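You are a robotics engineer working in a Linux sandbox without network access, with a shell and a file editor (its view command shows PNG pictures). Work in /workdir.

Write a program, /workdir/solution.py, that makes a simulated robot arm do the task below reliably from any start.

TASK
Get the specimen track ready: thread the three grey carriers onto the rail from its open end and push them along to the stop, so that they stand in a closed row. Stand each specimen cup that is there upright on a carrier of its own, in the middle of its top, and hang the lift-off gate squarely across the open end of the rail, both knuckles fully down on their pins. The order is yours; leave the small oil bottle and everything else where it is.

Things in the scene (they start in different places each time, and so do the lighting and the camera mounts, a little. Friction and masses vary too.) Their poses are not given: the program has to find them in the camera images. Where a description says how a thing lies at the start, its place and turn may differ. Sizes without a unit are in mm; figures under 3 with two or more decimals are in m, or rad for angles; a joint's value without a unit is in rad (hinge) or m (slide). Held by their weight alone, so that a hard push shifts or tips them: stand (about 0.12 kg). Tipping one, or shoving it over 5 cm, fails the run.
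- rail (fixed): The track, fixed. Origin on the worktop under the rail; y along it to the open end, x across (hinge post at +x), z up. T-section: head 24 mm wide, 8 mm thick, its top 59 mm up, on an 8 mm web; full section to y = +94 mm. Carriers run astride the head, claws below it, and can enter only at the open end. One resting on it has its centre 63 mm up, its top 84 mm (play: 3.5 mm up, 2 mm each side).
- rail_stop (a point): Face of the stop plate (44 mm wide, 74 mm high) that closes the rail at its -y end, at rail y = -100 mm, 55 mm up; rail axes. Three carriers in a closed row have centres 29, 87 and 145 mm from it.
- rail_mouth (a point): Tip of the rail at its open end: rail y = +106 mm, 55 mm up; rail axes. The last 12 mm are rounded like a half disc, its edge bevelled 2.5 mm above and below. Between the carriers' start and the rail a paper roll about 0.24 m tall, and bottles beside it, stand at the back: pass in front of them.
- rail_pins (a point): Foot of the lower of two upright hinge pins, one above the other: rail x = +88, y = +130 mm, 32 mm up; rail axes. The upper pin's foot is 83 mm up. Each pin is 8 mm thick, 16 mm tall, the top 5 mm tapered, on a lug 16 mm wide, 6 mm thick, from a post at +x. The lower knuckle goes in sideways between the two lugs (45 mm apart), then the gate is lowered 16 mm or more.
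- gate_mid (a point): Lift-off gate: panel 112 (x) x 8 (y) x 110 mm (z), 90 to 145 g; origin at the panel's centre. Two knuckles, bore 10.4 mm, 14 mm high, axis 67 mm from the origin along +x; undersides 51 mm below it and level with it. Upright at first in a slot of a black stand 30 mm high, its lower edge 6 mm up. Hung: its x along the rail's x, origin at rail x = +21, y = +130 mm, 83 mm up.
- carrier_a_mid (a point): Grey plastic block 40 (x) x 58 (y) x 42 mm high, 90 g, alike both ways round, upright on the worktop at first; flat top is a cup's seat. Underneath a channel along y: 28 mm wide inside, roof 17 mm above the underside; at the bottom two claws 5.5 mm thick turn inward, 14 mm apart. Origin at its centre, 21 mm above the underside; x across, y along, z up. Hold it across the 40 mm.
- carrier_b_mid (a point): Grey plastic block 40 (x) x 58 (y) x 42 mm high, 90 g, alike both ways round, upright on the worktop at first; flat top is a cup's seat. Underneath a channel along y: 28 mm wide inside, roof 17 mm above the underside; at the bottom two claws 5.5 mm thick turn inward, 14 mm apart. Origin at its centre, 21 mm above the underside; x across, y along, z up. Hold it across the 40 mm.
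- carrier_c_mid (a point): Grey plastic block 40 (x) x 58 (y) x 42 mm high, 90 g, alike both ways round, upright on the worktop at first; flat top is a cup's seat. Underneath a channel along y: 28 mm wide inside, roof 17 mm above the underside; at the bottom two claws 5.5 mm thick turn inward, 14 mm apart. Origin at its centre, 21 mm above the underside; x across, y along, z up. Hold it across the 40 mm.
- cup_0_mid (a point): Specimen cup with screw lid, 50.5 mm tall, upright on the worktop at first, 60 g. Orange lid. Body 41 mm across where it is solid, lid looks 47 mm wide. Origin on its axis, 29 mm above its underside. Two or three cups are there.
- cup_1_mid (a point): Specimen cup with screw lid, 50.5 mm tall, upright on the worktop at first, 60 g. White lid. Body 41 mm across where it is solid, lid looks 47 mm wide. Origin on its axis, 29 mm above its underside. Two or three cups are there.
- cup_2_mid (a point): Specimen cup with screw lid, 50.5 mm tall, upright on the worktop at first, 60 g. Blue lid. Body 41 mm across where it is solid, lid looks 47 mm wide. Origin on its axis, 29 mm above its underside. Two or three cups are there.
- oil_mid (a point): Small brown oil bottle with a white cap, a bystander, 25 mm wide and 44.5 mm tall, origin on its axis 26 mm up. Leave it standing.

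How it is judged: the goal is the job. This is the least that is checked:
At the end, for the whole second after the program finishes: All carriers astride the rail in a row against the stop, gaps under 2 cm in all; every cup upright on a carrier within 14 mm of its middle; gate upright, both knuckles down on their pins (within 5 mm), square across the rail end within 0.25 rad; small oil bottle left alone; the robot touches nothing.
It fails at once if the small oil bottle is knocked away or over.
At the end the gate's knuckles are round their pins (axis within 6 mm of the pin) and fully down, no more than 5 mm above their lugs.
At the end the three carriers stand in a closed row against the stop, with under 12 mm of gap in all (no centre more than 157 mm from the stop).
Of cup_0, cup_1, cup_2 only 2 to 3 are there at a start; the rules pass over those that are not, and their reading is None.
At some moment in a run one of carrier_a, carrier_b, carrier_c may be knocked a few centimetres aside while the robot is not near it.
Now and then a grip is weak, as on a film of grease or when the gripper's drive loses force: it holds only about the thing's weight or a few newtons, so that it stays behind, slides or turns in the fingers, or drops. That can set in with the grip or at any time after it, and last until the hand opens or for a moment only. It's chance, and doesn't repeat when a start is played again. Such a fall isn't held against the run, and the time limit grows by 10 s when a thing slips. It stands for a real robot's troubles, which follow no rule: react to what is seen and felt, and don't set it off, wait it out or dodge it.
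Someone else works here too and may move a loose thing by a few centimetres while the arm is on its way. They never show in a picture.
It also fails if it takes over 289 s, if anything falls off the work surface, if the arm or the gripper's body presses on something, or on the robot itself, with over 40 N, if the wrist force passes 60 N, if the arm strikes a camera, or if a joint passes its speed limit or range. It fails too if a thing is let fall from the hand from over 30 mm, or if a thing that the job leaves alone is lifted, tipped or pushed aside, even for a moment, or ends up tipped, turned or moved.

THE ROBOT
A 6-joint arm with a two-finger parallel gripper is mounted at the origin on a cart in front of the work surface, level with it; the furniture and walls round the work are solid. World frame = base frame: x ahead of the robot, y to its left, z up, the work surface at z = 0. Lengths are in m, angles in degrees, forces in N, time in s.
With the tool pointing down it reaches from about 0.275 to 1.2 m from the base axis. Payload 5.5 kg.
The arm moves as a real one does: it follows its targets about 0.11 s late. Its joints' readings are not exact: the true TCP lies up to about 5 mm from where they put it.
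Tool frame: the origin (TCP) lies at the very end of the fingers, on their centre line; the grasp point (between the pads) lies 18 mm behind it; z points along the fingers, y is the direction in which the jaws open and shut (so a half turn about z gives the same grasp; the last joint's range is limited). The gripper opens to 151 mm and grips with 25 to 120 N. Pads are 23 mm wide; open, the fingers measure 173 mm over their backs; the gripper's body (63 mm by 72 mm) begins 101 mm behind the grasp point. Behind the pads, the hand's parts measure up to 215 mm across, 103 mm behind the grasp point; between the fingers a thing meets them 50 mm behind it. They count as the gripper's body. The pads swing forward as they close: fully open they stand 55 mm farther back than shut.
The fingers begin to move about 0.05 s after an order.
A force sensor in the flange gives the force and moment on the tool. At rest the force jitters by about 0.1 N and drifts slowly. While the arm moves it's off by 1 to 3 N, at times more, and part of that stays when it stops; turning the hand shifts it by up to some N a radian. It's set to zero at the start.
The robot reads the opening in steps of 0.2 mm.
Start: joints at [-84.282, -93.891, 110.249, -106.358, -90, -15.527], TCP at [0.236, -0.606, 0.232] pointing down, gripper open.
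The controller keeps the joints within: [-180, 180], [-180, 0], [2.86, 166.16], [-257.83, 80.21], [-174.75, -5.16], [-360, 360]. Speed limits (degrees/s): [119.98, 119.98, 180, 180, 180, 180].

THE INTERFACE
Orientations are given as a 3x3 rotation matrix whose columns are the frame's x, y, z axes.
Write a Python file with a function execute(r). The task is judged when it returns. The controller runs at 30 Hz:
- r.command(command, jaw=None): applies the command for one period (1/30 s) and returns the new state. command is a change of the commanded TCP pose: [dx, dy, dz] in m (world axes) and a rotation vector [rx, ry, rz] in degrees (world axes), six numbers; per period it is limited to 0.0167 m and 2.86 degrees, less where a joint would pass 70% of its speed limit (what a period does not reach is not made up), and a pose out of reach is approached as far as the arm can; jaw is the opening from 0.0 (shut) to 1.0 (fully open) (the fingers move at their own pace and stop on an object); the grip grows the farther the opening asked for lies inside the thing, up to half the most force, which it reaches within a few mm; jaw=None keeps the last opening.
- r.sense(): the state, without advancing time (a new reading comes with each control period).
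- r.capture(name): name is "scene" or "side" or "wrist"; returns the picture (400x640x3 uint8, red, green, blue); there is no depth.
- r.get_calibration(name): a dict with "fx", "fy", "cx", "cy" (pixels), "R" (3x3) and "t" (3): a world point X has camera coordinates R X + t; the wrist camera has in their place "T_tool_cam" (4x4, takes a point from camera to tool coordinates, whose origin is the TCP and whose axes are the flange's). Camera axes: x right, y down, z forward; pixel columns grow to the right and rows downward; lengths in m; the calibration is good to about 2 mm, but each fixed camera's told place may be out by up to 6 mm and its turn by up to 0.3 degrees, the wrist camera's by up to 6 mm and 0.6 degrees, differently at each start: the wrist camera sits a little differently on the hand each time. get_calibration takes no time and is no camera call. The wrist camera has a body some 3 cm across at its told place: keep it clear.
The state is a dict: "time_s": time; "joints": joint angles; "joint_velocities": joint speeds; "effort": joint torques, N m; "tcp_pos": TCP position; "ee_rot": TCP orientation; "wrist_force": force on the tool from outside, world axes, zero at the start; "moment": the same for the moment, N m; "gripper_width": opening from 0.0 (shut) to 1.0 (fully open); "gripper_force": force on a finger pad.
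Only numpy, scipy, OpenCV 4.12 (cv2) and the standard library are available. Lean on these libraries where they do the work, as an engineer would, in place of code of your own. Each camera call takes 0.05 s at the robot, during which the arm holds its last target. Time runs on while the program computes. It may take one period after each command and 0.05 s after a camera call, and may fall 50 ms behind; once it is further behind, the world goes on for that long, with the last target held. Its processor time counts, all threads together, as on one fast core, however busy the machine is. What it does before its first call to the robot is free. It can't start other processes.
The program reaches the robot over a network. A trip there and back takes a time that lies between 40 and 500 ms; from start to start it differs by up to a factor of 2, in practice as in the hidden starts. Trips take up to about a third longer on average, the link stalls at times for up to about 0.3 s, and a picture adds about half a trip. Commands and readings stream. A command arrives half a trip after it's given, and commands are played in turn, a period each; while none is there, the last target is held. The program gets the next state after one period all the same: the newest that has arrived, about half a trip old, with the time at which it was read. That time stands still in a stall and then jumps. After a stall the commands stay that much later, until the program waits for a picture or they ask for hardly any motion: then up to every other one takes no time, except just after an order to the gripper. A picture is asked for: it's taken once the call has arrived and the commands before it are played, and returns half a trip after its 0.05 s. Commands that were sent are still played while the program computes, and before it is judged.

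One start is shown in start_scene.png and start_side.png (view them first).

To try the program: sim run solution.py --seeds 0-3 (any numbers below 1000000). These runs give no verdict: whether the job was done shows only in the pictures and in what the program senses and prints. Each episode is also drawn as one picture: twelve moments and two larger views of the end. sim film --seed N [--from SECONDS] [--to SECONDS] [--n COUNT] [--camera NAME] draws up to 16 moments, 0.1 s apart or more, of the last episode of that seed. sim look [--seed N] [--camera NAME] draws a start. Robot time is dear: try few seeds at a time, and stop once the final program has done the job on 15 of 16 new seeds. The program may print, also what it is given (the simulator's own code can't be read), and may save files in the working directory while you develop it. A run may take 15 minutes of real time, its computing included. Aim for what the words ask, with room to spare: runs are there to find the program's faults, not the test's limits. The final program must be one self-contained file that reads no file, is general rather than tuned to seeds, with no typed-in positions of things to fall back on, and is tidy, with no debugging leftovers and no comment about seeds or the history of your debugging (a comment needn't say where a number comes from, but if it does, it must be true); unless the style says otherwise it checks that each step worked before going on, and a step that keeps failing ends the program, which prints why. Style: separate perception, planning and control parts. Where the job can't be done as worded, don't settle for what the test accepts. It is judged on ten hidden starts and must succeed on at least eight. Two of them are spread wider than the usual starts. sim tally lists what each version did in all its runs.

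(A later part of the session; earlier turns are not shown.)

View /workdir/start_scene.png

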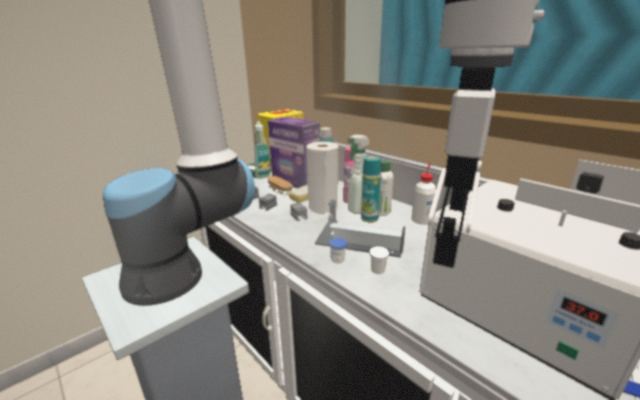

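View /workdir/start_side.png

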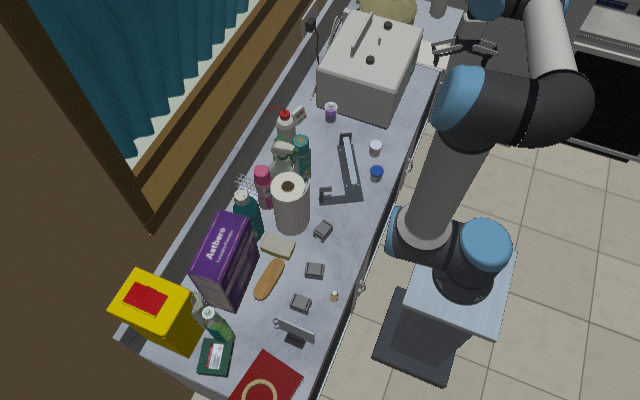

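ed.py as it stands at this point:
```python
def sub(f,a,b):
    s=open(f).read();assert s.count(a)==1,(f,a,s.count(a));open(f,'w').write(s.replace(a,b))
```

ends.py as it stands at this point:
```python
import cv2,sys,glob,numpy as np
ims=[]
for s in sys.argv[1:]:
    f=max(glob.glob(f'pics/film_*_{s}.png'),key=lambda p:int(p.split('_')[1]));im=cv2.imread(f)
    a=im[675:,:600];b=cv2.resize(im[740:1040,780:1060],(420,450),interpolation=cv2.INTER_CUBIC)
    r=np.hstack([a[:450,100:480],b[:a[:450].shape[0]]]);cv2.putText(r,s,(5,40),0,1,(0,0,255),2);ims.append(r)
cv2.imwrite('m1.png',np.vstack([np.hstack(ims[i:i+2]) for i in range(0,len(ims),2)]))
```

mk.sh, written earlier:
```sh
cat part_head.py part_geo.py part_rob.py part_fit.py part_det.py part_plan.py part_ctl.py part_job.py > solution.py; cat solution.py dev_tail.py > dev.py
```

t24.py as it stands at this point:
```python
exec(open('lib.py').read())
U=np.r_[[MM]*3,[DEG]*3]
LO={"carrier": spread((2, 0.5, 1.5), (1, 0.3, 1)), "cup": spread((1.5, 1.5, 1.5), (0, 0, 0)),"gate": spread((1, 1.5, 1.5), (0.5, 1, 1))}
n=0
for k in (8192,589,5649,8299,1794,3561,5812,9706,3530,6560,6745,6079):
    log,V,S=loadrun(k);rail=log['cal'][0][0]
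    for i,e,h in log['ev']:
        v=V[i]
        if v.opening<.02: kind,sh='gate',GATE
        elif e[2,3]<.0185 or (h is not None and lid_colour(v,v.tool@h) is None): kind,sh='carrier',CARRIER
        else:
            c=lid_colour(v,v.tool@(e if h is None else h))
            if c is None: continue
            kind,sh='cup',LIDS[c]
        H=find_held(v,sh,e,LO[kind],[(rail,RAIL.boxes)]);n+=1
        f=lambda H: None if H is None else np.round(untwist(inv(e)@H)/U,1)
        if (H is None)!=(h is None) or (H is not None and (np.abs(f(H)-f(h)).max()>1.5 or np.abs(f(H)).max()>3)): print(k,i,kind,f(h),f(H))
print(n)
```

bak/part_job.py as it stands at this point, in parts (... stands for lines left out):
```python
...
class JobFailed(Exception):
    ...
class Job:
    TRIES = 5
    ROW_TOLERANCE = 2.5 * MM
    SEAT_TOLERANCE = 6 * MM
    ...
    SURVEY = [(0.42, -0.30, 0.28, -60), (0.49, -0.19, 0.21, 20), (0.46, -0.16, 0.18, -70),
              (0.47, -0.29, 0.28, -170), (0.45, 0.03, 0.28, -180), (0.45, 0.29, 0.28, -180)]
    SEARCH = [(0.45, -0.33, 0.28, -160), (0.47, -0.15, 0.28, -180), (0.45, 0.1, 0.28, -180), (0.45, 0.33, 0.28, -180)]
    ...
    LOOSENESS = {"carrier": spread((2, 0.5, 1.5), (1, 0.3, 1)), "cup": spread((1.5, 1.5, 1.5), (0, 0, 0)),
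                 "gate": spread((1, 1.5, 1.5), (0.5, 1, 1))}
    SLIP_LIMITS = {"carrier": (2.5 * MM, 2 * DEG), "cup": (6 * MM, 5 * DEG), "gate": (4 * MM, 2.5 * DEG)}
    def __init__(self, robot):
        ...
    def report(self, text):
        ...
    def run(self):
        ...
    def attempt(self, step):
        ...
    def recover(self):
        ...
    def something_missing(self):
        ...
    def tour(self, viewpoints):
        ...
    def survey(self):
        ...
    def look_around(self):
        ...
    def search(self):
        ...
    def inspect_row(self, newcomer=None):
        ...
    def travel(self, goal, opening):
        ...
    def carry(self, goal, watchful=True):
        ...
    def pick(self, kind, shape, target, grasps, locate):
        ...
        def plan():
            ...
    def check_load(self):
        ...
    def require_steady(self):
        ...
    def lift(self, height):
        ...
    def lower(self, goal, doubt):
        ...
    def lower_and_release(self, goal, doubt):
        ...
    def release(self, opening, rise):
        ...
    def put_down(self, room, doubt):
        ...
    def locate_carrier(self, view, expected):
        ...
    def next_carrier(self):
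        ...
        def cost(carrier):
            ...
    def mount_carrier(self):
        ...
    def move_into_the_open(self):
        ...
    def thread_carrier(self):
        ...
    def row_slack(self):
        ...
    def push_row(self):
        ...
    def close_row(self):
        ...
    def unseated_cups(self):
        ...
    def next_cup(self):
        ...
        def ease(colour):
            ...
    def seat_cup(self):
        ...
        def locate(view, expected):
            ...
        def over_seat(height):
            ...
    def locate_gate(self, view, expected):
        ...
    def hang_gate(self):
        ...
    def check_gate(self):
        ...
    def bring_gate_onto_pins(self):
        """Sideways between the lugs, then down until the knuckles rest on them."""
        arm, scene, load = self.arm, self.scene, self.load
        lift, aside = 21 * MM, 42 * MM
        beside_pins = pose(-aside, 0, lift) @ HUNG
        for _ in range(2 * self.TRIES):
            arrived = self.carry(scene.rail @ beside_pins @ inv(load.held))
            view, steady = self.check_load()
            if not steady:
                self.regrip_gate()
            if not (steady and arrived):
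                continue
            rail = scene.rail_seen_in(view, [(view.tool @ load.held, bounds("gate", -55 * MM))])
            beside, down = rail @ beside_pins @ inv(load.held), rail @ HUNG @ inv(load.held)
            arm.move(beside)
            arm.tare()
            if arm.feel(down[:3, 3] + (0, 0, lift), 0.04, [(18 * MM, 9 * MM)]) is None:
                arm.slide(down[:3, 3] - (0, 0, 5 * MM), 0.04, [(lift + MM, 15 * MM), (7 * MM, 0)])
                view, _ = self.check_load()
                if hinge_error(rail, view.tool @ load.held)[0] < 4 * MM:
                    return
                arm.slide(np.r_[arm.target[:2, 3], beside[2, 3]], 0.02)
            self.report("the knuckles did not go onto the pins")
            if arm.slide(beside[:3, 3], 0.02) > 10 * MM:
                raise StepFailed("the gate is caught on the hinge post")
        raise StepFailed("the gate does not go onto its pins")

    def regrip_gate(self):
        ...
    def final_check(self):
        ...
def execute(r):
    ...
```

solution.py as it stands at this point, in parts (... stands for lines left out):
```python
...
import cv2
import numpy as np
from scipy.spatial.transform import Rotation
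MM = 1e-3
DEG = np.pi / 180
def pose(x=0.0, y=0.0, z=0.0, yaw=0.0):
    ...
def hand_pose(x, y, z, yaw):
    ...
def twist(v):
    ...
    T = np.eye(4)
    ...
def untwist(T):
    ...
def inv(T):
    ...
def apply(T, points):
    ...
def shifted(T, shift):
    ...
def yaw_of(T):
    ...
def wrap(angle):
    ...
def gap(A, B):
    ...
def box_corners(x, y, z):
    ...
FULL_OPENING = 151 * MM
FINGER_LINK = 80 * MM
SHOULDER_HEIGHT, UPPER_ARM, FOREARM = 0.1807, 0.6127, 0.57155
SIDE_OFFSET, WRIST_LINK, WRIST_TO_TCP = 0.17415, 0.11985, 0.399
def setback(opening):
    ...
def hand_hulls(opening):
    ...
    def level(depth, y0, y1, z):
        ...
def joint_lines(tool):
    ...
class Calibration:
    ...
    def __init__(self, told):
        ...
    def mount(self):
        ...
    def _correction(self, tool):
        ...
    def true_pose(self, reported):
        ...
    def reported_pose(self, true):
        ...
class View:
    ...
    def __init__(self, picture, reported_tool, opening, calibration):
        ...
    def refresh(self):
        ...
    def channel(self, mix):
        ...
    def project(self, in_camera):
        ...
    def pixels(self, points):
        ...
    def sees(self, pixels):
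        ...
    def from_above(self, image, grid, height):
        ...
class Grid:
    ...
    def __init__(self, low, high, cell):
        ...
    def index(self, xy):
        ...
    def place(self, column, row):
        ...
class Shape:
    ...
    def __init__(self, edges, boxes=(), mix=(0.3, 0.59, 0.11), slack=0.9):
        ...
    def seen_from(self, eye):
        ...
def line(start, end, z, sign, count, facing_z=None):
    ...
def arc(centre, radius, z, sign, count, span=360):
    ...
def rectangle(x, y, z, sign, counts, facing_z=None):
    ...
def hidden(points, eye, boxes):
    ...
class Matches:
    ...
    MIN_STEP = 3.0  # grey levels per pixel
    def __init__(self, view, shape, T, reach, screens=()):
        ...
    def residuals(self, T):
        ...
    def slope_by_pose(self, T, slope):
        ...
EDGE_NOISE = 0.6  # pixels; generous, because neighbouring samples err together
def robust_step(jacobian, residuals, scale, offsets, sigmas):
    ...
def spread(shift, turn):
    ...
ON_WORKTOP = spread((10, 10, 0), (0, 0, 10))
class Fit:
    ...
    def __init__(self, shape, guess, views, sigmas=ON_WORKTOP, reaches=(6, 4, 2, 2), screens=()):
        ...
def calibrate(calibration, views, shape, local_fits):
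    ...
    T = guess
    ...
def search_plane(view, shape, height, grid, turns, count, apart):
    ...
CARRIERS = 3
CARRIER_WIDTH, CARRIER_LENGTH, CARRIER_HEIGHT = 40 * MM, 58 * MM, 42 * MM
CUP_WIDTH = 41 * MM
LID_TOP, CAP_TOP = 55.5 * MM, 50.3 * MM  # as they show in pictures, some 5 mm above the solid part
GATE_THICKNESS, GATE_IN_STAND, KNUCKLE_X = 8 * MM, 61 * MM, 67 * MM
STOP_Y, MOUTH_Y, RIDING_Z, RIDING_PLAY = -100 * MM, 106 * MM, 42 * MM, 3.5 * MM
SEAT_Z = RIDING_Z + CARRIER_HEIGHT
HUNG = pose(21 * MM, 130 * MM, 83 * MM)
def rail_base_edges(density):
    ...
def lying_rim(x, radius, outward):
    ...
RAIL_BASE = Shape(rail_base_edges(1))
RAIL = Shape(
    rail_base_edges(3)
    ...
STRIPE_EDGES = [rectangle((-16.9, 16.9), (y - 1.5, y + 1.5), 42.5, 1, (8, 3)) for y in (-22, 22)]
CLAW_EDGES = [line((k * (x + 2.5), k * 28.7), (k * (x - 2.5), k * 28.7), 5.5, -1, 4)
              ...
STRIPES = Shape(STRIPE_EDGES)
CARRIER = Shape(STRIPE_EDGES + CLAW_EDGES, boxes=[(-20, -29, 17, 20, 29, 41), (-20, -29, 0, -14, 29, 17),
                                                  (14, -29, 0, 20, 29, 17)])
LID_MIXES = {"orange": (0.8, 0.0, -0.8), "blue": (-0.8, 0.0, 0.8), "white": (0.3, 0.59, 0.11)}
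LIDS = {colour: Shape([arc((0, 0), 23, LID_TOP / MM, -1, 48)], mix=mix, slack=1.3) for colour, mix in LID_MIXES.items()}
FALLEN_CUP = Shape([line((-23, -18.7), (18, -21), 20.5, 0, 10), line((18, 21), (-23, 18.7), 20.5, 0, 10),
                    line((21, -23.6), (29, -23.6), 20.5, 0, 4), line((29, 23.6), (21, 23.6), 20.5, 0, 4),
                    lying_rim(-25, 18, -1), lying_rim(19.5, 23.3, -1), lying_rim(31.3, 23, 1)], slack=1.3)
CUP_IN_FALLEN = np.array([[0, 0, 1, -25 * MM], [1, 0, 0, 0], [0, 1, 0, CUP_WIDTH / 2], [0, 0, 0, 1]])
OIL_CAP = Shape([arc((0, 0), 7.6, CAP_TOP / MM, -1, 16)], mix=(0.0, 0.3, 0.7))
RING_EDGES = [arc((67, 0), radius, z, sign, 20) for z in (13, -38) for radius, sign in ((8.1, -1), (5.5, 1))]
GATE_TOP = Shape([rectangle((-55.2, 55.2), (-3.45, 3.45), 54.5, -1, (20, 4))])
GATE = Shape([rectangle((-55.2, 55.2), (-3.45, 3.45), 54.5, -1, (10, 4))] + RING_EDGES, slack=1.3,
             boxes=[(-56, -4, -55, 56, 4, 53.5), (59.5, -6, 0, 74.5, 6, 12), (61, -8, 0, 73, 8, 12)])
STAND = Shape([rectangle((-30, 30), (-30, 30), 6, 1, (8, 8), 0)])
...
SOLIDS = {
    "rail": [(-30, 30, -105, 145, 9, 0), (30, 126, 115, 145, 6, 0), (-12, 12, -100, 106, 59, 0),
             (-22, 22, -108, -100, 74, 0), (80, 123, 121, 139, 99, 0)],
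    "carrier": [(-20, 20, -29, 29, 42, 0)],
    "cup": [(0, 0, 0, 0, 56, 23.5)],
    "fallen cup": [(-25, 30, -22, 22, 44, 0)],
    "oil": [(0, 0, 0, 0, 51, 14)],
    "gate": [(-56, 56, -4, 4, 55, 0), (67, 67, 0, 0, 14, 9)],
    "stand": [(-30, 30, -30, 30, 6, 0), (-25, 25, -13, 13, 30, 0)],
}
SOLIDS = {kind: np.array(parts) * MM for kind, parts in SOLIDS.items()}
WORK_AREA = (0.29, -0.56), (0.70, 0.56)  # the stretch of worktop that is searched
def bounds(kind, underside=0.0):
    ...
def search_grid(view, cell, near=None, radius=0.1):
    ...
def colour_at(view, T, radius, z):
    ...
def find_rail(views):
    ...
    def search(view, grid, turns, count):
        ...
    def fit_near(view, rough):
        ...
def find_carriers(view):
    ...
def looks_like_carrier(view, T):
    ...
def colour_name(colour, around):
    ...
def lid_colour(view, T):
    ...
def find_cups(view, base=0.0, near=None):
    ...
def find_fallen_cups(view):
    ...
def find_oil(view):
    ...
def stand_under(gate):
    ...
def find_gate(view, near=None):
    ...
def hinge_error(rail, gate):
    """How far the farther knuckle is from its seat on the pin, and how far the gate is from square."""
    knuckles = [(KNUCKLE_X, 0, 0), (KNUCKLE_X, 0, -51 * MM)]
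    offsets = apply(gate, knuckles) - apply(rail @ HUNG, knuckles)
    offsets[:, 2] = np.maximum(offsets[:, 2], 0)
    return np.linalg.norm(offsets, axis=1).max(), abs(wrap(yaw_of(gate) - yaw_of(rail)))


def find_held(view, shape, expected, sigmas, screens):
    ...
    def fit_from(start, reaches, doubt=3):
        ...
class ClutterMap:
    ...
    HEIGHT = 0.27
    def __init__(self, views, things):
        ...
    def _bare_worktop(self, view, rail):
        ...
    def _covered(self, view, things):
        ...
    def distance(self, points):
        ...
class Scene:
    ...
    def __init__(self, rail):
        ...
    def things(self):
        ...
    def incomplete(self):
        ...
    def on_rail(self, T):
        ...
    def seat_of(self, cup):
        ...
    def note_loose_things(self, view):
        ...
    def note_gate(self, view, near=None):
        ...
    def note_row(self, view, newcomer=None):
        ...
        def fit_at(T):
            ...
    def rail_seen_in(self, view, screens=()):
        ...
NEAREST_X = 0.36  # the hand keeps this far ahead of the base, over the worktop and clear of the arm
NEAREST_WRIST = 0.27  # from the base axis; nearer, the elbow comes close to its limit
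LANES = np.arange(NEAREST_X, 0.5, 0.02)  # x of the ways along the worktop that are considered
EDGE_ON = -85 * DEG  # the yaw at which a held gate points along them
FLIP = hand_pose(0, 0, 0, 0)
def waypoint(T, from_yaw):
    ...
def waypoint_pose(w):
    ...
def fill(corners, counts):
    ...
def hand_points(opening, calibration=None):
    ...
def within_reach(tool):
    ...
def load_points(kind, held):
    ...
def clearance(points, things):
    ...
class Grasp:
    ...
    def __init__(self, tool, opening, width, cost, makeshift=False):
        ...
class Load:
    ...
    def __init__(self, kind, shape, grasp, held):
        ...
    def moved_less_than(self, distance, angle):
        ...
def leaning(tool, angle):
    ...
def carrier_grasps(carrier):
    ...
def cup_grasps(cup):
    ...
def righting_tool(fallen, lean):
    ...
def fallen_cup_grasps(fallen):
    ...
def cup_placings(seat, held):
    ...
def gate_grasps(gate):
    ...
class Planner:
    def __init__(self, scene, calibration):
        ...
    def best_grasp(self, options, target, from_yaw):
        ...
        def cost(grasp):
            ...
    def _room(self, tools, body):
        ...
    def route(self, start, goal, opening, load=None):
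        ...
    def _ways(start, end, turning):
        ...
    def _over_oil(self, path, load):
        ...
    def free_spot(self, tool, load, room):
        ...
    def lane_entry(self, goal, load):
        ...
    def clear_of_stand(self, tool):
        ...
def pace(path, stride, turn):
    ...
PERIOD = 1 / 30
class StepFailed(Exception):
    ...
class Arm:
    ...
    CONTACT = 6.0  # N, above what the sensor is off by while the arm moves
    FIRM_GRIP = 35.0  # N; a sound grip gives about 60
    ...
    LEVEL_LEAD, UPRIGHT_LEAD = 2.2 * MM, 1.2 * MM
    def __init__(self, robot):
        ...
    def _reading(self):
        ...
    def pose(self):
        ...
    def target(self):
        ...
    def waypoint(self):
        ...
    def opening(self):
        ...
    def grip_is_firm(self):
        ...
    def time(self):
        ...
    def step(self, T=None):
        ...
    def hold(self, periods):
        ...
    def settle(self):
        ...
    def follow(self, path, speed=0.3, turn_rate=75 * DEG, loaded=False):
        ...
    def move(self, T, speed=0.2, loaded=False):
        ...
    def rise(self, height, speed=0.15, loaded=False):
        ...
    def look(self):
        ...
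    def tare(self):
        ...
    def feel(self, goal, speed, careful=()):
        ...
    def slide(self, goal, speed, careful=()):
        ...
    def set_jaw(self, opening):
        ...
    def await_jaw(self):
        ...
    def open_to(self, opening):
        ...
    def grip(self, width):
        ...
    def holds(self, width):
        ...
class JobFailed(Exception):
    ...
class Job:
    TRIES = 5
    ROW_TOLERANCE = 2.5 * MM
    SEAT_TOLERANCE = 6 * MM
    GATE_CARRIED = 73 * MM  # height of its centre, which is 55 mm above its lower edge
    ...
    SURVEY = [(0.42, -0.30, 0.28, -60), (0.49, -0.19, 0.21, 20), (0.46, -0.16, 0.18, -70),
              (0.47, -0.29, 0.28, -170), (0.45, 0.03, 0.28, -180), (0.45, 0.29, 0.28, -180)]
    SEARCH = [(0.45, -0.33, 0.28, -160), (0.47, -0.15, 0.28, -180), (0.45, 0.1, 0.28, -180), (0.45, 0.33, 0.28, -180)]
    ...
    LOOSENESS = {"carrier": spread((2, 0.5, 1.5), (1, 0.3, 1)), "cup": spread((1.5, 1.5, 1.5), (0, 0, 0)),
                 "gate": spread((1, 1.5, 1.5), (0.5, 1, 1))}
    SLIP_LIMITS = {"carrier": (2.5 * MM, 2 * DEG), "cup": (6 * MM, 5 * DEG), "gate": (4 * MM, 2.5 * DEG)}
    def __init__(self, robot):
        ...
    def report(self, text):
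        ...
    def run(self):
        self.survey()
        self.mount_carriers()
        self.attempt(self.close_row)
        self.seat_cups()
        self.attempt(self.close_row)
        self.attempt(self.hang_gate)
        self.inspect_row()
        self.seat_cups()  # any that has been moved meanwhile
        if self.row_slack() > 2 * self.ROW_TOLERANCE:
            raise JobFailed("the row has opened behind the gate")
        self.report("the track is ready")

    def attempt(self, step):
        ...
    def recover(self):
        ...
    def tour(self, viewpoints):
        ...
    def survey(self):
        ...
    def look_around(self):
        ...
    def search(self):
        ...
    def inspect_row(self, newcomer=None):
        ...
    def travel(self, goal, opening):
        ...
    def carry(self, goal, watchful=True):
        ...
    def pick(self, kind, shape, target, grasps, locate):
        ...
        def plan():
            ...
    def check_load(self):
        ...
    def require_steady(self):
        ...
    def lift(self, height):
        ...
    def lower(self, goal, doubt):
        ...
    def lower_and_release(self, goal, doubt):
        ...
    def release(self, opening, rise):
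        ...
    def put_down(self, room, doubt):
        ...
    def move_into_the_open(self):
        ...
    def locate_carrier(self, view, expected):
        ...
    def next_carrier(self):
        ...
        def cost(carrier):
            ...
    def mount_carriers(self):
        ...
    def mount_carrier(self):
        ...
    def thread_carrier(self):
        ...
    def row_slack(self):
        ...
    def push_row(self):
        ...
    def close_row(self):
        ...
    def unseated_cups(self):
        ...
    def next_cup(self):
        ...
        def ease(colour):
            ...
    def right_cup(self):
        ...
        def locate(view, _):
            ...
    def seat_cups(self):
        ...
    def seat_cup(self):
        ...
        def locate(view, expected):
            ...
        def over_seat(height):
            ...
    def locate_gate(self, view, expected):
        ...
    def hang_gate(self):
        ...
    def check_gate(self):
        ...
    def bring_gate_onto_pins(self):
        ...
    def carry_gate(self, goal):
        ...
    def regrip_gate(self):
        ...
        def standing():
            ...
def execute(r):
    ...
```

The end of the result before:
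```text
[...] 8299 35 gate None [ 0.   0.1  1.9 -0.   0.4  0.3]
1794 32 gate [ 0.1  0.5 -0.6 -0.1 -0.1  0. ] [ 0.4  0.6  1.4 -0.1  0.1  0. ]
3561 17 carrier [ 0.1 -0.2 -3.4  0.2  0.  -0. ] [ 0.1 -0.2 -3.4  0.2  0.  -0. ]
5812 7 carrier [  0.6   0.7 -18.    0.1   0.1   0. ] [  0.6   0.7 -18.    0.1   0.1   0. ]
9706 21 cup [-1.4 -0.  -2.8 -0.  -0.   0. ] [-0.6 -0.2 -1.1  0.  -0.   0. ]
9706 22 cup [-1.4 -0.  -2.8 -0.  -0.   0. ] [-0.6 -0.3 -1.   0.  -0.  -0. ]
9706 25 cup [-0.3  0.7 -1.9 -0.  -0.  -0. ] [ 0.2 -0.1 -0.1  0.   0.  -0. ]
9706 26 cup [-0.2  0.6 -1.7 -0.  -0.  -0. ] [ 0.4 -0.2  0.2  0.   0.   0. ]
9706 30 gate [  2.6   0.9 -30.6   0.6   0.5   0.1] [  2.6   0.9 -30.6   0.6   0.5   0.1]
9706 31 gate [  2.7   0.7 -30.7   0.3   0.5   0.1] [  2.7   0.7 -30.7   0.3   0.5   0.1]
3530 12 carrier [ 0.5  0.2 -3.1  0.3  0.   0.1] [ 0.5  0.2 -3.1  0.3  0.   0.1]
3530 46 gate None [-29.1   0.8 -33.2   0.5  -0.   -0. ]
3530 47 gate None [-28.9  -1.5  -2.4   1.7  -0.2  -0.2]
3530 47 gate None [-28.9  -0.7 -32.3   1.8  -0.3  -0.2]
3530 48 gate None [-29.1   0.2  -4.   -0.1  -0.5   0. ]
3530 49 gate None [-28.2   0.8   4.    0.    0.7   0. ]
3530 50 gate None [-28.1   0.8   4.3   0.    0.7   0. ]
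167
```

```bash
cd /workdir && python3 - <<'E'
from ed import sub
J='part_job.py'
sub(J,'"gate": spread((1, 1.5, 1.5), (0.5, 1, 1))','"gate": spread((1, 1.5, 0.8), (0.5, 1, 1))')
sub(J,'view.tool @ load.held)[0] < 4 * MM','view.tool @ load.held)[0] < 5 * MM')
E
sh mk.sh; sed -i 's/"gate": spread((1, 1.5, 1.5)/"gate": spread((1, 1.5, 0.8)/' t24.py; python3 t24.py | grep gate
```

```text
8299 34 gate None [0.1 0.1 1.8 0.  0.4 0.4]
8299 35 gate None [-0.2  0.1  1.6  0.   0.5  0.3]
1794 32 gate [ 0.1  0.5 -0.6 -0.1 -0.1  0. ] [ 0.3  0.6  1.3 -0.1  0.1  0. ]
9706 30 gate [  2.6   0.9 -30.6   0.6   0.5   0.1] [  2.2   0.9 -34.5   0.6   0.2   0.1]
9706 31 gate [  2.7   0.7 -30.7   0.3   0.5   0.1] [  1.9   0.6 -38.    0.4  -0.    0.1]
3530 46 gate None [-29.1   0.8 -33.2   0.5  -0.   -0. ]
3530 47 gate None [-29.   -1.5  -2.4   1.7  -0.2  -0.2]
3530 47 gate None [-28.9  -0.7 -32.3   1.8  -0.3  -0.2]
3530 48 gate None [-29.2   0.2  -4.4  -0.   -0.5   0. ]
3530 49 gate None [-28.3   0.8   3.5  -0.    0.6   0. ]
3530 50 gate None [-28.4   0.7   2.9  -0.1   0.6   0.1]
```

```bash
cd /workdir && python3 - <<'E'
from ed import sub
sub('part_job.py','"gate": spread((1, 1.5, 0.8), (0.5, 1, 1))','"gate": spread((1, 1.5, 1.5), (0.5, 1, 1))')
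E
sh mk.sh; md5sum solution.py; sim run solution.py --seeds 120-125 2>&1 | cut -c1-220 | grep -v drawn | tee f1.txt; python3 ends.py 120 121 122 123 124 125
```

View /workdir/m1.png

```text
011a6a52ba18de8d2434d33a85fa384b  solution.py
seed 120: ran (137.33 s, 4.0 s of it while the program computed)
  peaks (forces smoothed over 0.04 s; joint_speed as a share of its limit): {'wrist_N': 14.77, 'joint_speed': 0.61}
  printed:
      13.1 s  found 3 carriers and the cups: blue, white
      34.9 s  carrier 1 is on the rail, gaps 0.2 mm
      55.5 s  carrier 2 is on the rail, gaps 0.8 mm
      72.2 s  carrier 3 is on the rail, gaps 0.5 mm
      88.0 s  the blue cup stands 0.9 mm from its carrier's middle
     103.3 s  the white cup stands 0.6 mm from its carrier's middle
     133.8 s  the knuckles are 1.0 mm off their seats, the gate 0.1 deg askew
     135.9 s  the track is ready
seed 121: ran (178.24 s, 5.81 s of it while the program computed)
  peaks (forces smoothed over 0.04 s; joint_speed as a share of its limit): {'wrist_N': 14.79, 'joint_speed': 0.56}; upsets: ['carrier_a was moved 15 mm at 17.0 s', 'carrier_b knocked at 50.9 s']
  printed:
      13.0 s  found 3 carriers and the cups: blue, orange, white
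      35.5 s  carrier 1 is on the rail, gaps 0.0 mm
      56.7 s  carrier 2 is on the rail, gaps 0.1 mm
      60.2 s  mount_carrier: the carrier is not where it was
      77.0 s  carrier 3 is on the rail, gaps 0.1 mm
      89.5 s  seat_cup: the cup slips as it is lifted
     108.2 s  the blue cup stands 2.6 mm from its carrier's middle
     127.3 s  the orange cup stands 0.6 mm from its carrier's middle
     143.5 s  the white cup stands 2.3 mm from its carrier's middle
     174.6 s  the knuckles are 0.9 mm off their seats, the gate 0.8 deg askew
     176.9 s  the track is ready
seed 122: ran (145.84 s, 4.53 s of it while the program computed)
  peaks (forces smoothed over 0.04 s; joint_speed as a share of its limit): {'wrist_N': 16.72, 'joint_speed': 0.53}; upsets: ['carrier_a was moved 25 mm at 16.1 s', 'carrier_c knocked at 46.5 s']
  printed:
      12.8 s  found 3 carriers and the cups: blue, white
      24.8 s  mount_carrier: the carrier slips as it is lifted
      45.7 s  carrier 1 is on the rail, gaps 0.3 mm
      64.7 s  carrier 2 is on the rail, gaps 0.5 mm
      83.8 s  carrier 3 is on the rail, gaps 0.5 mm
      98.7 s  the blue cup stands 1.2 mm from its carrier's middle
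     113.2 s  the white cup stands 0.2 mm from its carrier's middle
     142.2 s  the knuckles are 1.0 mm off their seats, the gate 0.1 deg askew
     144.5 s  the track is ready
seed 123: ran (150.22 s, 4.51 s of it while the program computed)
  peaks (forces smoothed over 0.04 s; joint_speed as a share of its limit): {'wrist_N': 13.9, 'joint_speed': 0.59}; upsets: ['carrier_a was moved 18 mm at 11.7 s', 'carrier_c knocked at 53.2 s']
  printed:
      12.9 s  found 3 carriers and the cups: blue, orange, white
      33.5 s  carrier 1 is on the rail, gaps -0.1 mm
      52.5 s  carrier 2 is on the rail, gaps 0.1 mm
      71.3 s  carrier 3 is on the rail, gaps 0.1 mm
      87.0 s  the blue cup stands 2.2 mm from its carrier's middle
     102.3 s  the orange cup stands 2.3 mm from its carrier's middle
     117.9 s  the white cup stands 1.9 mm from its carrier's middle
     146.7 s  the knuckles are 2.3 mm off their seats, the gate 0.5 deg askew
     148.9 s  the track is ready
seed 124: ran (151.12 s, 4.71 s of it while the program computed)
  peaks (forces smoothed over 0.04 s; joint_speed as a share of its limit): {'wrist_N': 14.62, 'joint_speed': 0.62}; upsets: ['carrier_c knocked at 23.2 s']
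  printed:
      12.7 s  found 3 carriers and the cups: blue, orange, white
      33.1 s  carrier 1 is on the rail, gaps 0.3 mm
      54.1 s  carrier 2 is on the rail, gaps 0.3 mm
      72.6 s  carrier 3 is on the rail, gaps 0.4 mm
      89.6 s  the blue cup stands 1.5 mm from its carrier's middle
     103.8 s  the orange cup stands 0.7 mm from its carrier's middle
     118.3 s  the white cup stands 0.9 mm from its carrier's middle
     147.6 s  the knuckles are 1.1 mm off their seats, the gate 0.2 deg askew
     149.8 s  the track is ready
seed 125: ran (172.21 s, 4.98 s of it while the program computed)
  peaks (forces smoothed over 0.04 s; joint_speed as a share of its limit): {'wrist_N': 14.83, 'joint_speed': 0.67}; upsets: ['carrier_a was moved 32 mm at 16.7 s']
  printed:
      13.0 s  found 3 carriers and the cups: blue, orange, white
      35.8 s  carrier 1 is on the rail, gaps 0.3 mm
      56.5 s  carrier 2 is on the rail, gaps 0.5 mm
      71.4 s  put a carrier down in the open
      90.3 s  carrier 3 is on the rail, gaps 0.5 mm
     106.8 s  the blue cup stands 1.1 mm from its carrier's middle
     122.2 s  the orange cup stands 0.5 mm from its carrier's middle
     137.7 s  the white cup stands 0.2 mm from its carrier's middle
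     168.5 s  the knuckles are 1.0 mm off their seats, the gate 0.4 deg askew
     170.8 s  the track is ready
6 run
```

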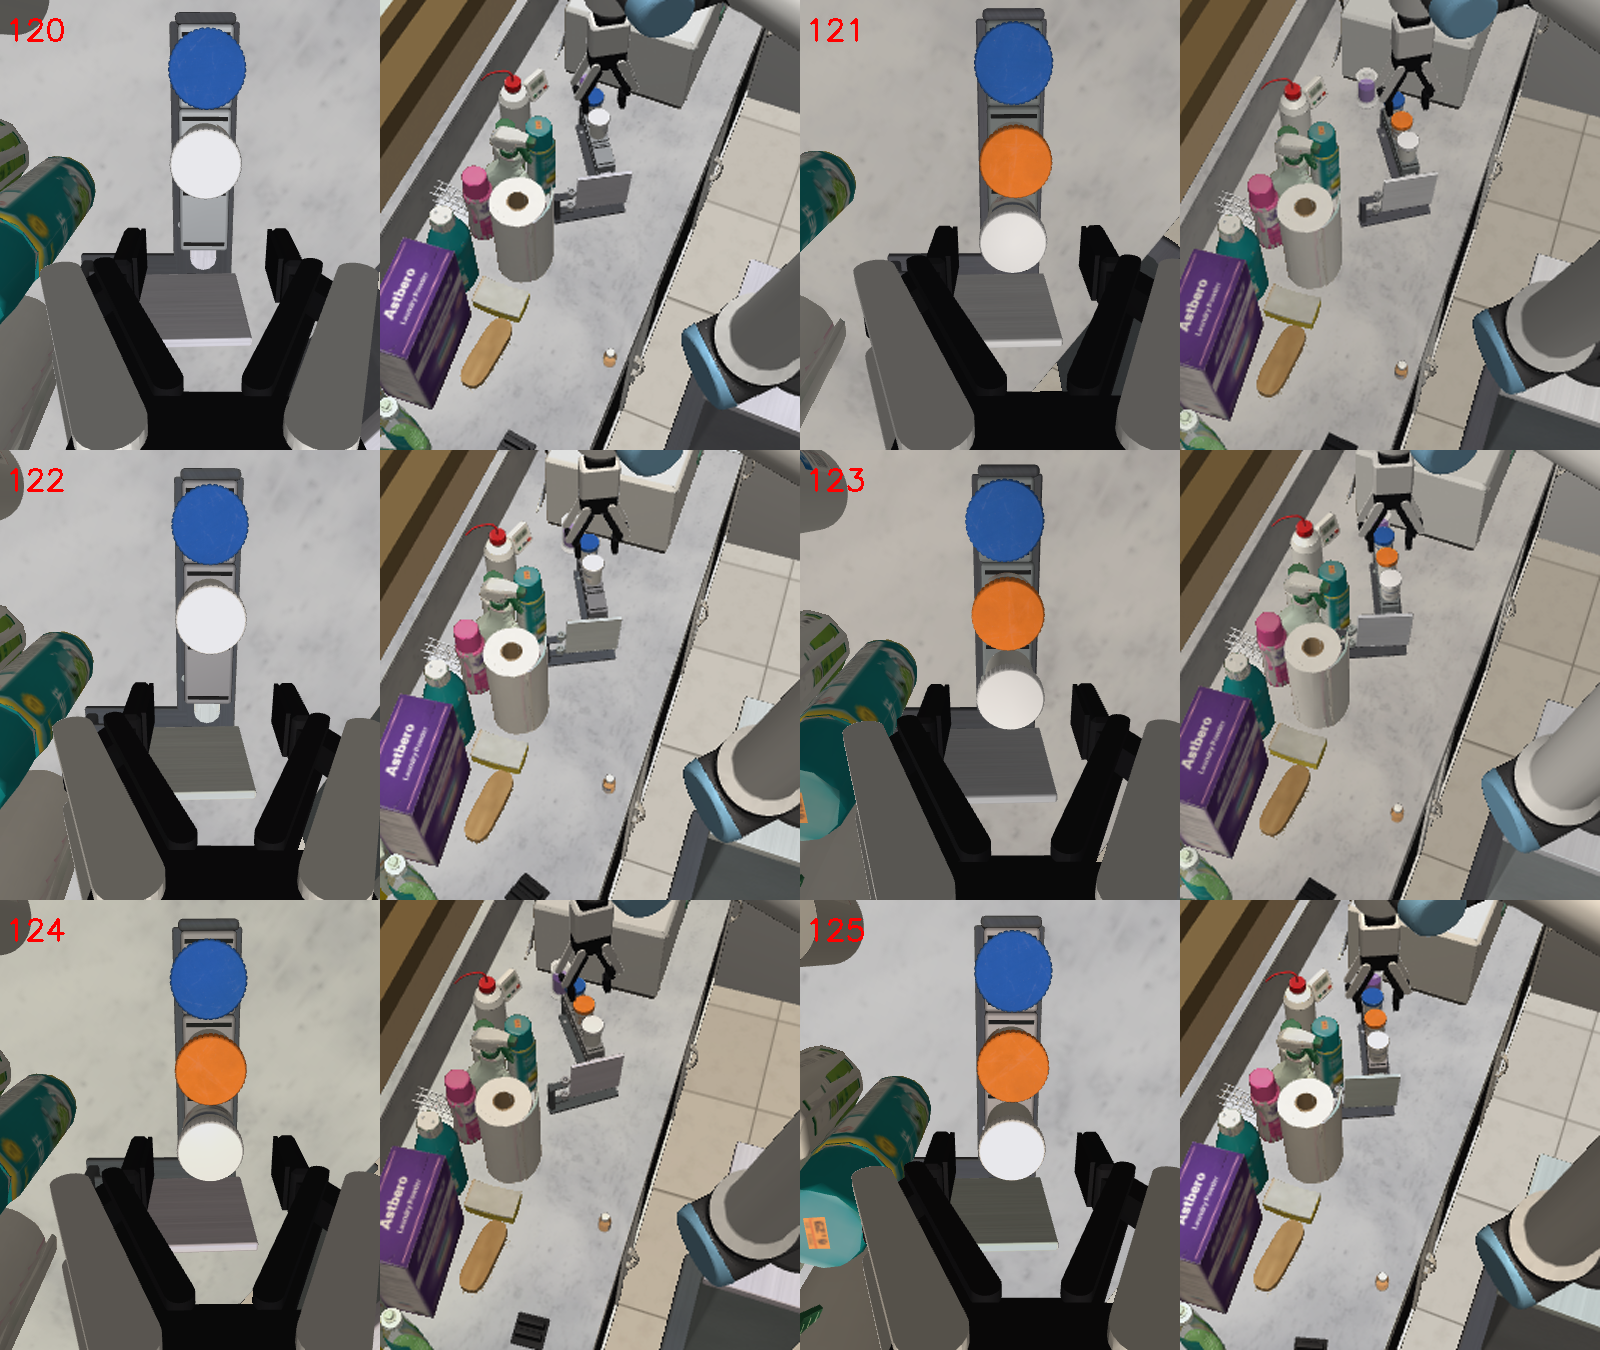

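```bash
cd /workdir && sim run solution.py --seeds 126-131 2>&1 | cut -c1-220 | grep -v drawn | tee f2.txt; python3 ends.py 126 127 128 129 130 131
```

View /workdir/m1.png

```text
seed 126: ran (172.09 s, 5.26 s of it while the program computed)
  peaks (forces smoothed over 0.04 s; joint_speed as a share of its limit): {'wrist_N': 14.85, 'joint_speed': 0.56}; upsets: ['carrier_a was moved 18 mm at 16.3 s', 'carrier_a knocked at 27.4 s']
  printed:
      12.8 s  found 3 carriers and the cups: orange, white
      33.0 s  carrier 1 is on the rail, gaps 0.2 mm
      52.2 s  carrier 2 is on the rail, gaps 0.3 mm
      55.5 s  mount_carrier: the carrier is not where it was
      73.9 s  carrier 3 is on the rail, gaps 0.2 mm
      88.4 s  the orange cup stands 1.3 mm from its carrier's middle
     103.0 s  the white cup stands 1.5 mm from its carrier's middle
     116.5 s  hang_gate: the gate does not stay in place
     130.0 s  hang_gate: the gate does not stay in place
     143.5 s  hang_gate: the gate does not stay in place
     157.1 s  hang_gate: the gate does not stay in place
     170.7 s  hang_gate: the gate does not stay in place
    Stopped: hang_gate keeps failing: the gate does not stay in place
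seed 127: ran (181.85 s, 6.19 s of it while the program computed)
  peaks (forces smoothed over 0.04 s; joint_speed as a share of its limit): {'wrist_N': 14.18, 'joint_speed': 0.6}; upsets: ['carrier_c knocked at 25.8 s']
  printed:
      12.7 s  found 3 carriers and the cups: blue, orange, white
      33.3 s  carrier 1 is on the rail, gaps 0.3 mm
      53.5 s  carrier 2 is on the rail, gaps 0.6 mm
      56.9 s  mount_carrier: the carrier is not where it was
      72.2 s  put a carrier down in the open
      89.5 s  carrier 3 is on the rail, gaps 0.6 mm
     104.2 s  the blue cup stands 1.3 mm from its carrier's middle
     121.6 s  the orange cup stands 1.4 mm from its carrier's middle
     131.0 s  seat_cup: the cup slips as it is lifted
     147.8 s  the white cup stands 0.8 mm from its carrier's middle
     178.3 s  the knuckles are 1.0 mm off their seats, the gate 0.1 deg askew
     180.5 s  the track is ready
seed 128: ran (147.84 s, 4.72 s of it while the program computed)
  peaks (forces smoothed over 0.04 s; joint_speed as a share of its limit): {'wrist_N': 16.6, 'joint_speed': 0.6}
  printed:
      12.5 s  found 3 carriers and the cups: orange, white
      32.7 s  carrier 1 is on the rail, gaps 0.1 mm
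      52.0 s  carrier 2 is on the rail, gaps 0.2 mm
      69.0 s  put a carrier down in the open
      85.9 s  carrier 3 is on the rail, gaps -0.1 mm
     100.7 s  the orange cup stands 2.2 mm from its carrier's middle
     115.5 s  the white cup stands 2.2 mm from its carrier's middle
     144.3 s  the knuckles are 1.0 mm off their seats, the gate 0.2 deg askew
     146.5 s  the track is ready
seed 129: ran (157.5 s, 5.89 s of it while the program computed)
  peaks (forces smoothed over 0.04 s; joint_speed as a share of its limit): {'wrist_N': 24.5, 'joint_speed': 0.57}; upsets: ['carrier_c knocked at 56.3 s']
  printed:
      12.9 s  found 3 carriers and the cups: blue, orange, white
      35.2 s  carrier 1 is on the rail, gaps 0.3 mm
      55.4 s  carrier 2 is on the rail, gaps 0.3 mm
      74.1 s  carrier 3 is on the rail, gaps 0.5 mm
      89.8 s  the blue cup stands 1.5 mm from its carrier's middle
     106.3 s  the orange cup stands 0.2 mm from its carrier's middle
     121.2 s  the white cup stands 0.6 mm from its carrier's middle
     153.9 s  the knuckles are 3.4 mm off their seats, the gate 0.1 deg askew
     156.2 s  the track is ready
seed 130: ran (148.76 s, 5.77 s of it while the program computed)
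  peaks (forces smoothed over 0.04 s; joint_speed as a share of its limit): {'wrist_N': 13.63, 'joint_speed': 0.58}; upsets: ['carrier_a was moved 34 mm at 4.1 s', 'carrier_a knocked at 35.7 s']
  printed:
      12.7 s  found 3 carriers and the cups: blue, white
      34.6 s  carrier 1 is on the rail, gaps 0.2 mm
      53.3 s  carrier 2 is on the rail, gaps 0.4 mm
      72.5 s  carrier 3 is on the rail, gaps 0.4 mm
      82.3 s  seat_cup: the cup slips as it is lifted
      99.0 s  the blue cup stands 0.7 mm from its carrier's middle
     115.2 s  the white cup stands 0.5 mm from its carrier's middle
     145.2 s  the knuckles are 1.2 mm off their seats, the gate 0.0 deg askew
     147.4 s  the track is ready
seed 131: ran (144.4 s, 4.22 s of it while the program computed)
  peaks (forces smoothed over 0.04 s; joint_speed as a share of its limit): {'wrist_N': 13.39, 'joint_speed': 0.49}; upsets: ['carrier_a knocked at 51.9 s']
  printed:
      12.8 s  found 3 carriers and the cups: blue, orange
      35.1 s  carrier 1 is on the rail, gaps 0.1 mm
      54.7 s  carrier 2 is on the rail, gaps 0.1 mm
      57.9 s  mount_carrier: the carrier is not where it was
      77.6 s  carrier 3 is on the rail, gaps 0.2 mm
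      93.1 s  the blue cup stands 1.3 mm from its carrier's middle
     111.6 s  the orange cup stands 0.5 mm from its carrier's middle
     140.9 s  the knuckles are 4.2 mm off their seats, the gate 0.4 deg askew
     143.1 s  the track is ready
6 run
```

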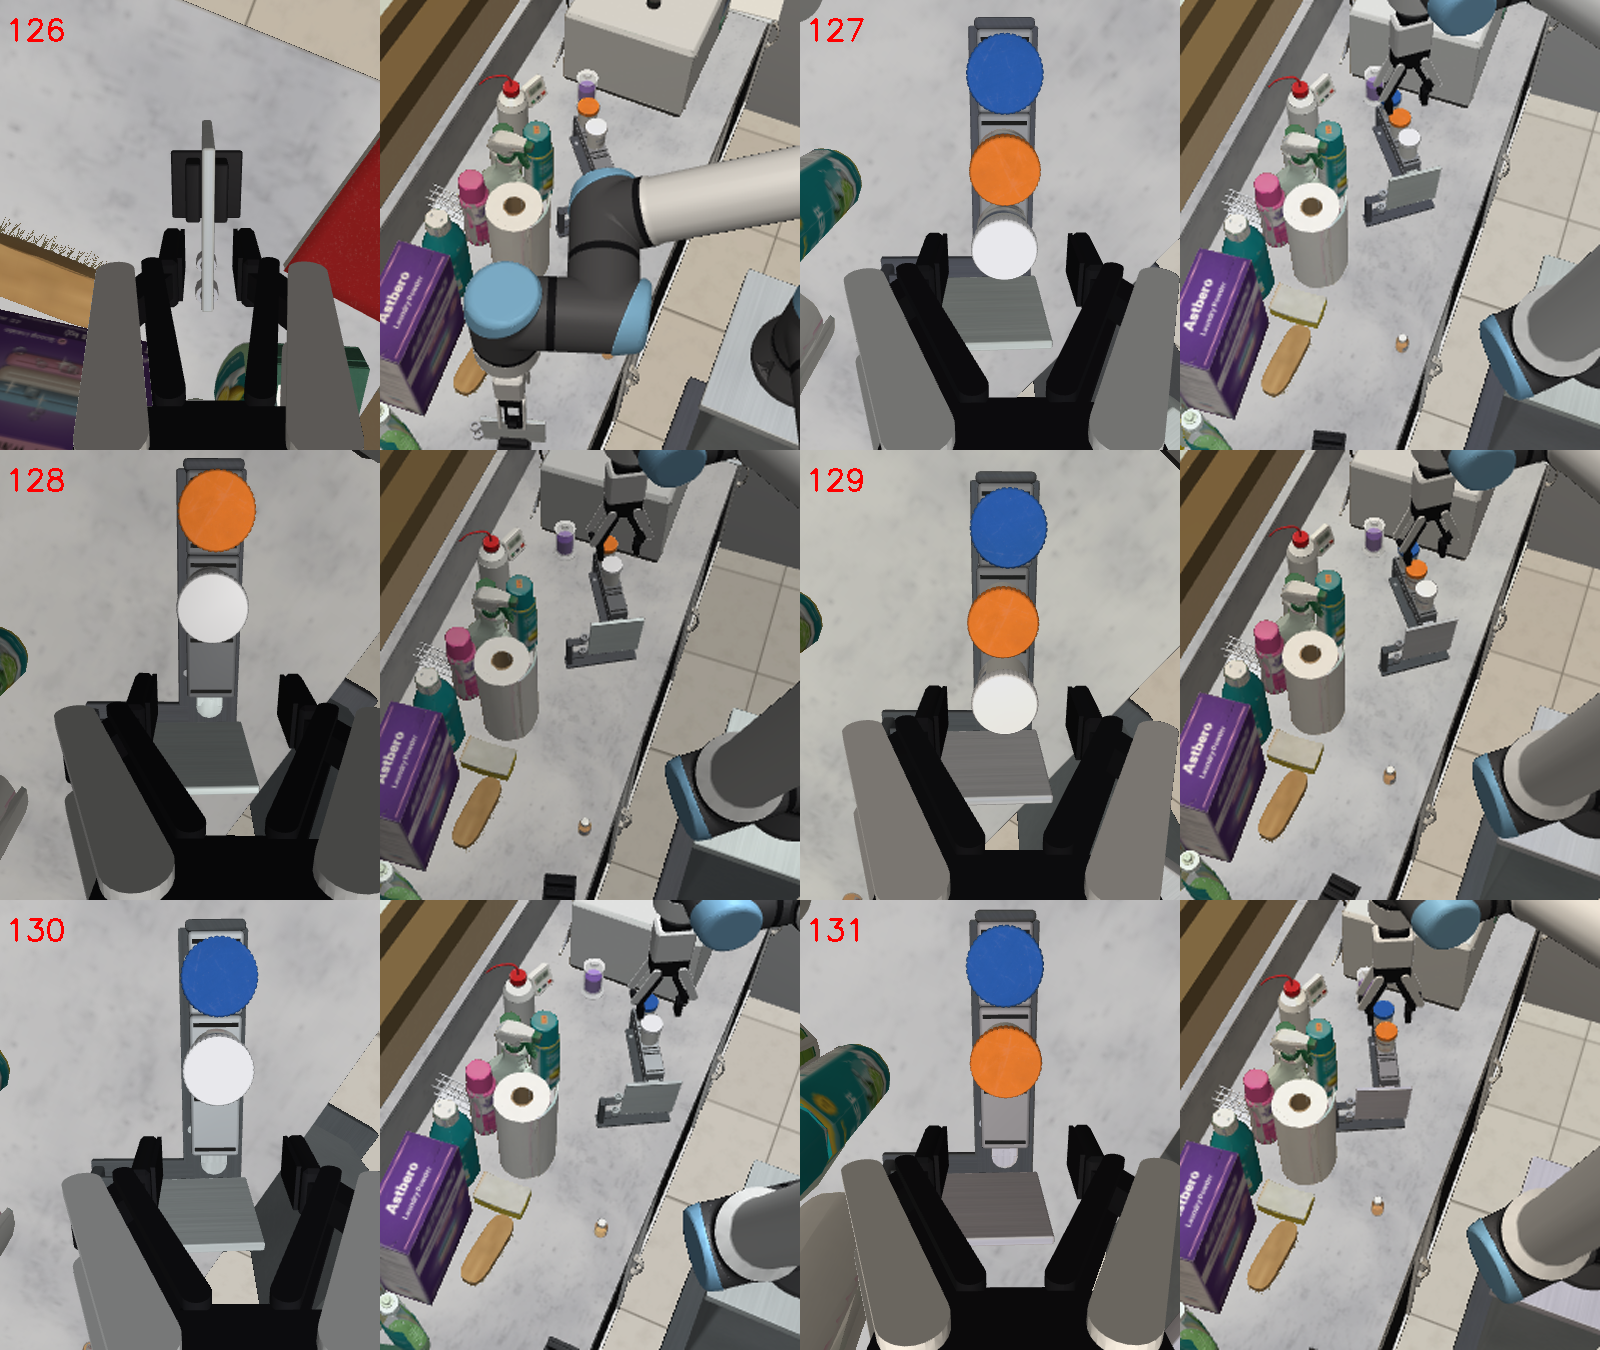

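```bash
cd /workdir && python3 - <<'E'
s=open('dev.py').read()
s=s.replace("        self.mount_carriers()\n","        self.hang_gate();self.inspect_row();return\n")
s=s.replace("    offsets[:, 2] = np.maximum","    print('     hinge',(offsets@rail[:3,:3]*1000).round(1).tolist())\n    offsets[:, 2] = np.maximum")
open('dev2.py','w').write(s)
E
sim run dev2.py --seeds 126 2>&1 | cut -c1-200 | grep -v route;sim run dev2.py --seeds 131 2>&1 | cut -c1-200 | grep -v route
```

```text
seed 126: ran (56.51 s, 2.84 s of it while the program computed)
  peaks (forces smoothed over 0.04 s; joint_speed as a share of its limit): {'wrist_N': 10.3, 'joint_speed': 0.42}; upsets: ['carrier_a knocked at 20.6 s', 'carrier_a was moved 18 mm at 36.0 s']
  printed:
    log 6444 [array([-0.17, -0.76,  0.52]), array([0.22, 0.69, 1.38])]
      12.8 s  found 3 carriers and the cups: orange, white
         held v9 [ 0.6 -0.   2.2 -0.   0.3  0.2] 0.91 0.71 in tool [-1.9  0.   1.2]
         held v10 [0.4 0.2 2.1 0.  0.4 0.1] 0.94 0.71 in tool [-2.  -0.2  1.3]
         rail [-0.3  -0.1  -0.05  0.02]
         touch 43.7-46.2 [-1.1 -0.4  6.5] left 5.9
         held v11 [ 0.3  0.1  2.  -0.1  0.4  0.1] 0.75 0.71 in tool [-2.1 -0.   1.4]
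         hinge [[0.0, -0.3, 1.1], [0.0, -0.4, 1.1]]
         rail [-0.16 -0.09  0.13 -0.  ]
         hinge [[-1.0, -0.2, -1.0], [0.9, -0.3, -1.0]]
      52.9 s  the knuckles are 1.0 mm off their seats, the gate 0.6 deg askew
seed 126 drawn, picture: /workdir/pics/film_75_126.png
1 run
seed 131: ran (47.43 s, 1.85 s of it while the program computed)
  peaks (forces smoothed over 0.04 s; joint_speed as a share of its limit): {'wrist_N': 11.92, 'joint_speed': 0.43}
  printed:
    log 6479 [array([-0.15, -0.79,  0.54]), array([0.21, 0.71, 1.39])]
      12.8 s  found 3 carriers and the cups: blue, orange
         held v7 [ 0.   0.1  0.3 -0.1  0.2  0.2] 0.9 0.65 in tool [-2.4  0.1  3.1]
         held v8 [-0.1  0.1  0.4 -0.1  0.2  0.2] 0.94 0.65 in tool [-2.5  0.1  3. ]
         rail [-0.29 -0.11  0.08  0.01]
         touch 34.2-37.2 [-0.6  0.1  6.1] left 4.3
         held v9 [-0.2  0.2  0.4 -0.   0.2  0.1] 0.77 0.65 in tool [-2.6  0.   3. ]
         hinge [[0.1, -0.3, -0.4], [0.1, -0.2, -0.4]]
         rail [-0.06 -0.12  0.07  0.01]
         hinge [[-0.8, -0.2, -0.6], [1.2, -0.3, -0.6]]
      43.9 s  the knuckles are 1.2 mm off their seats, the gate 0.4 deg askew
seed 131 drawn, picture: /workdir/pics/film_76_131.png
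1 run
```

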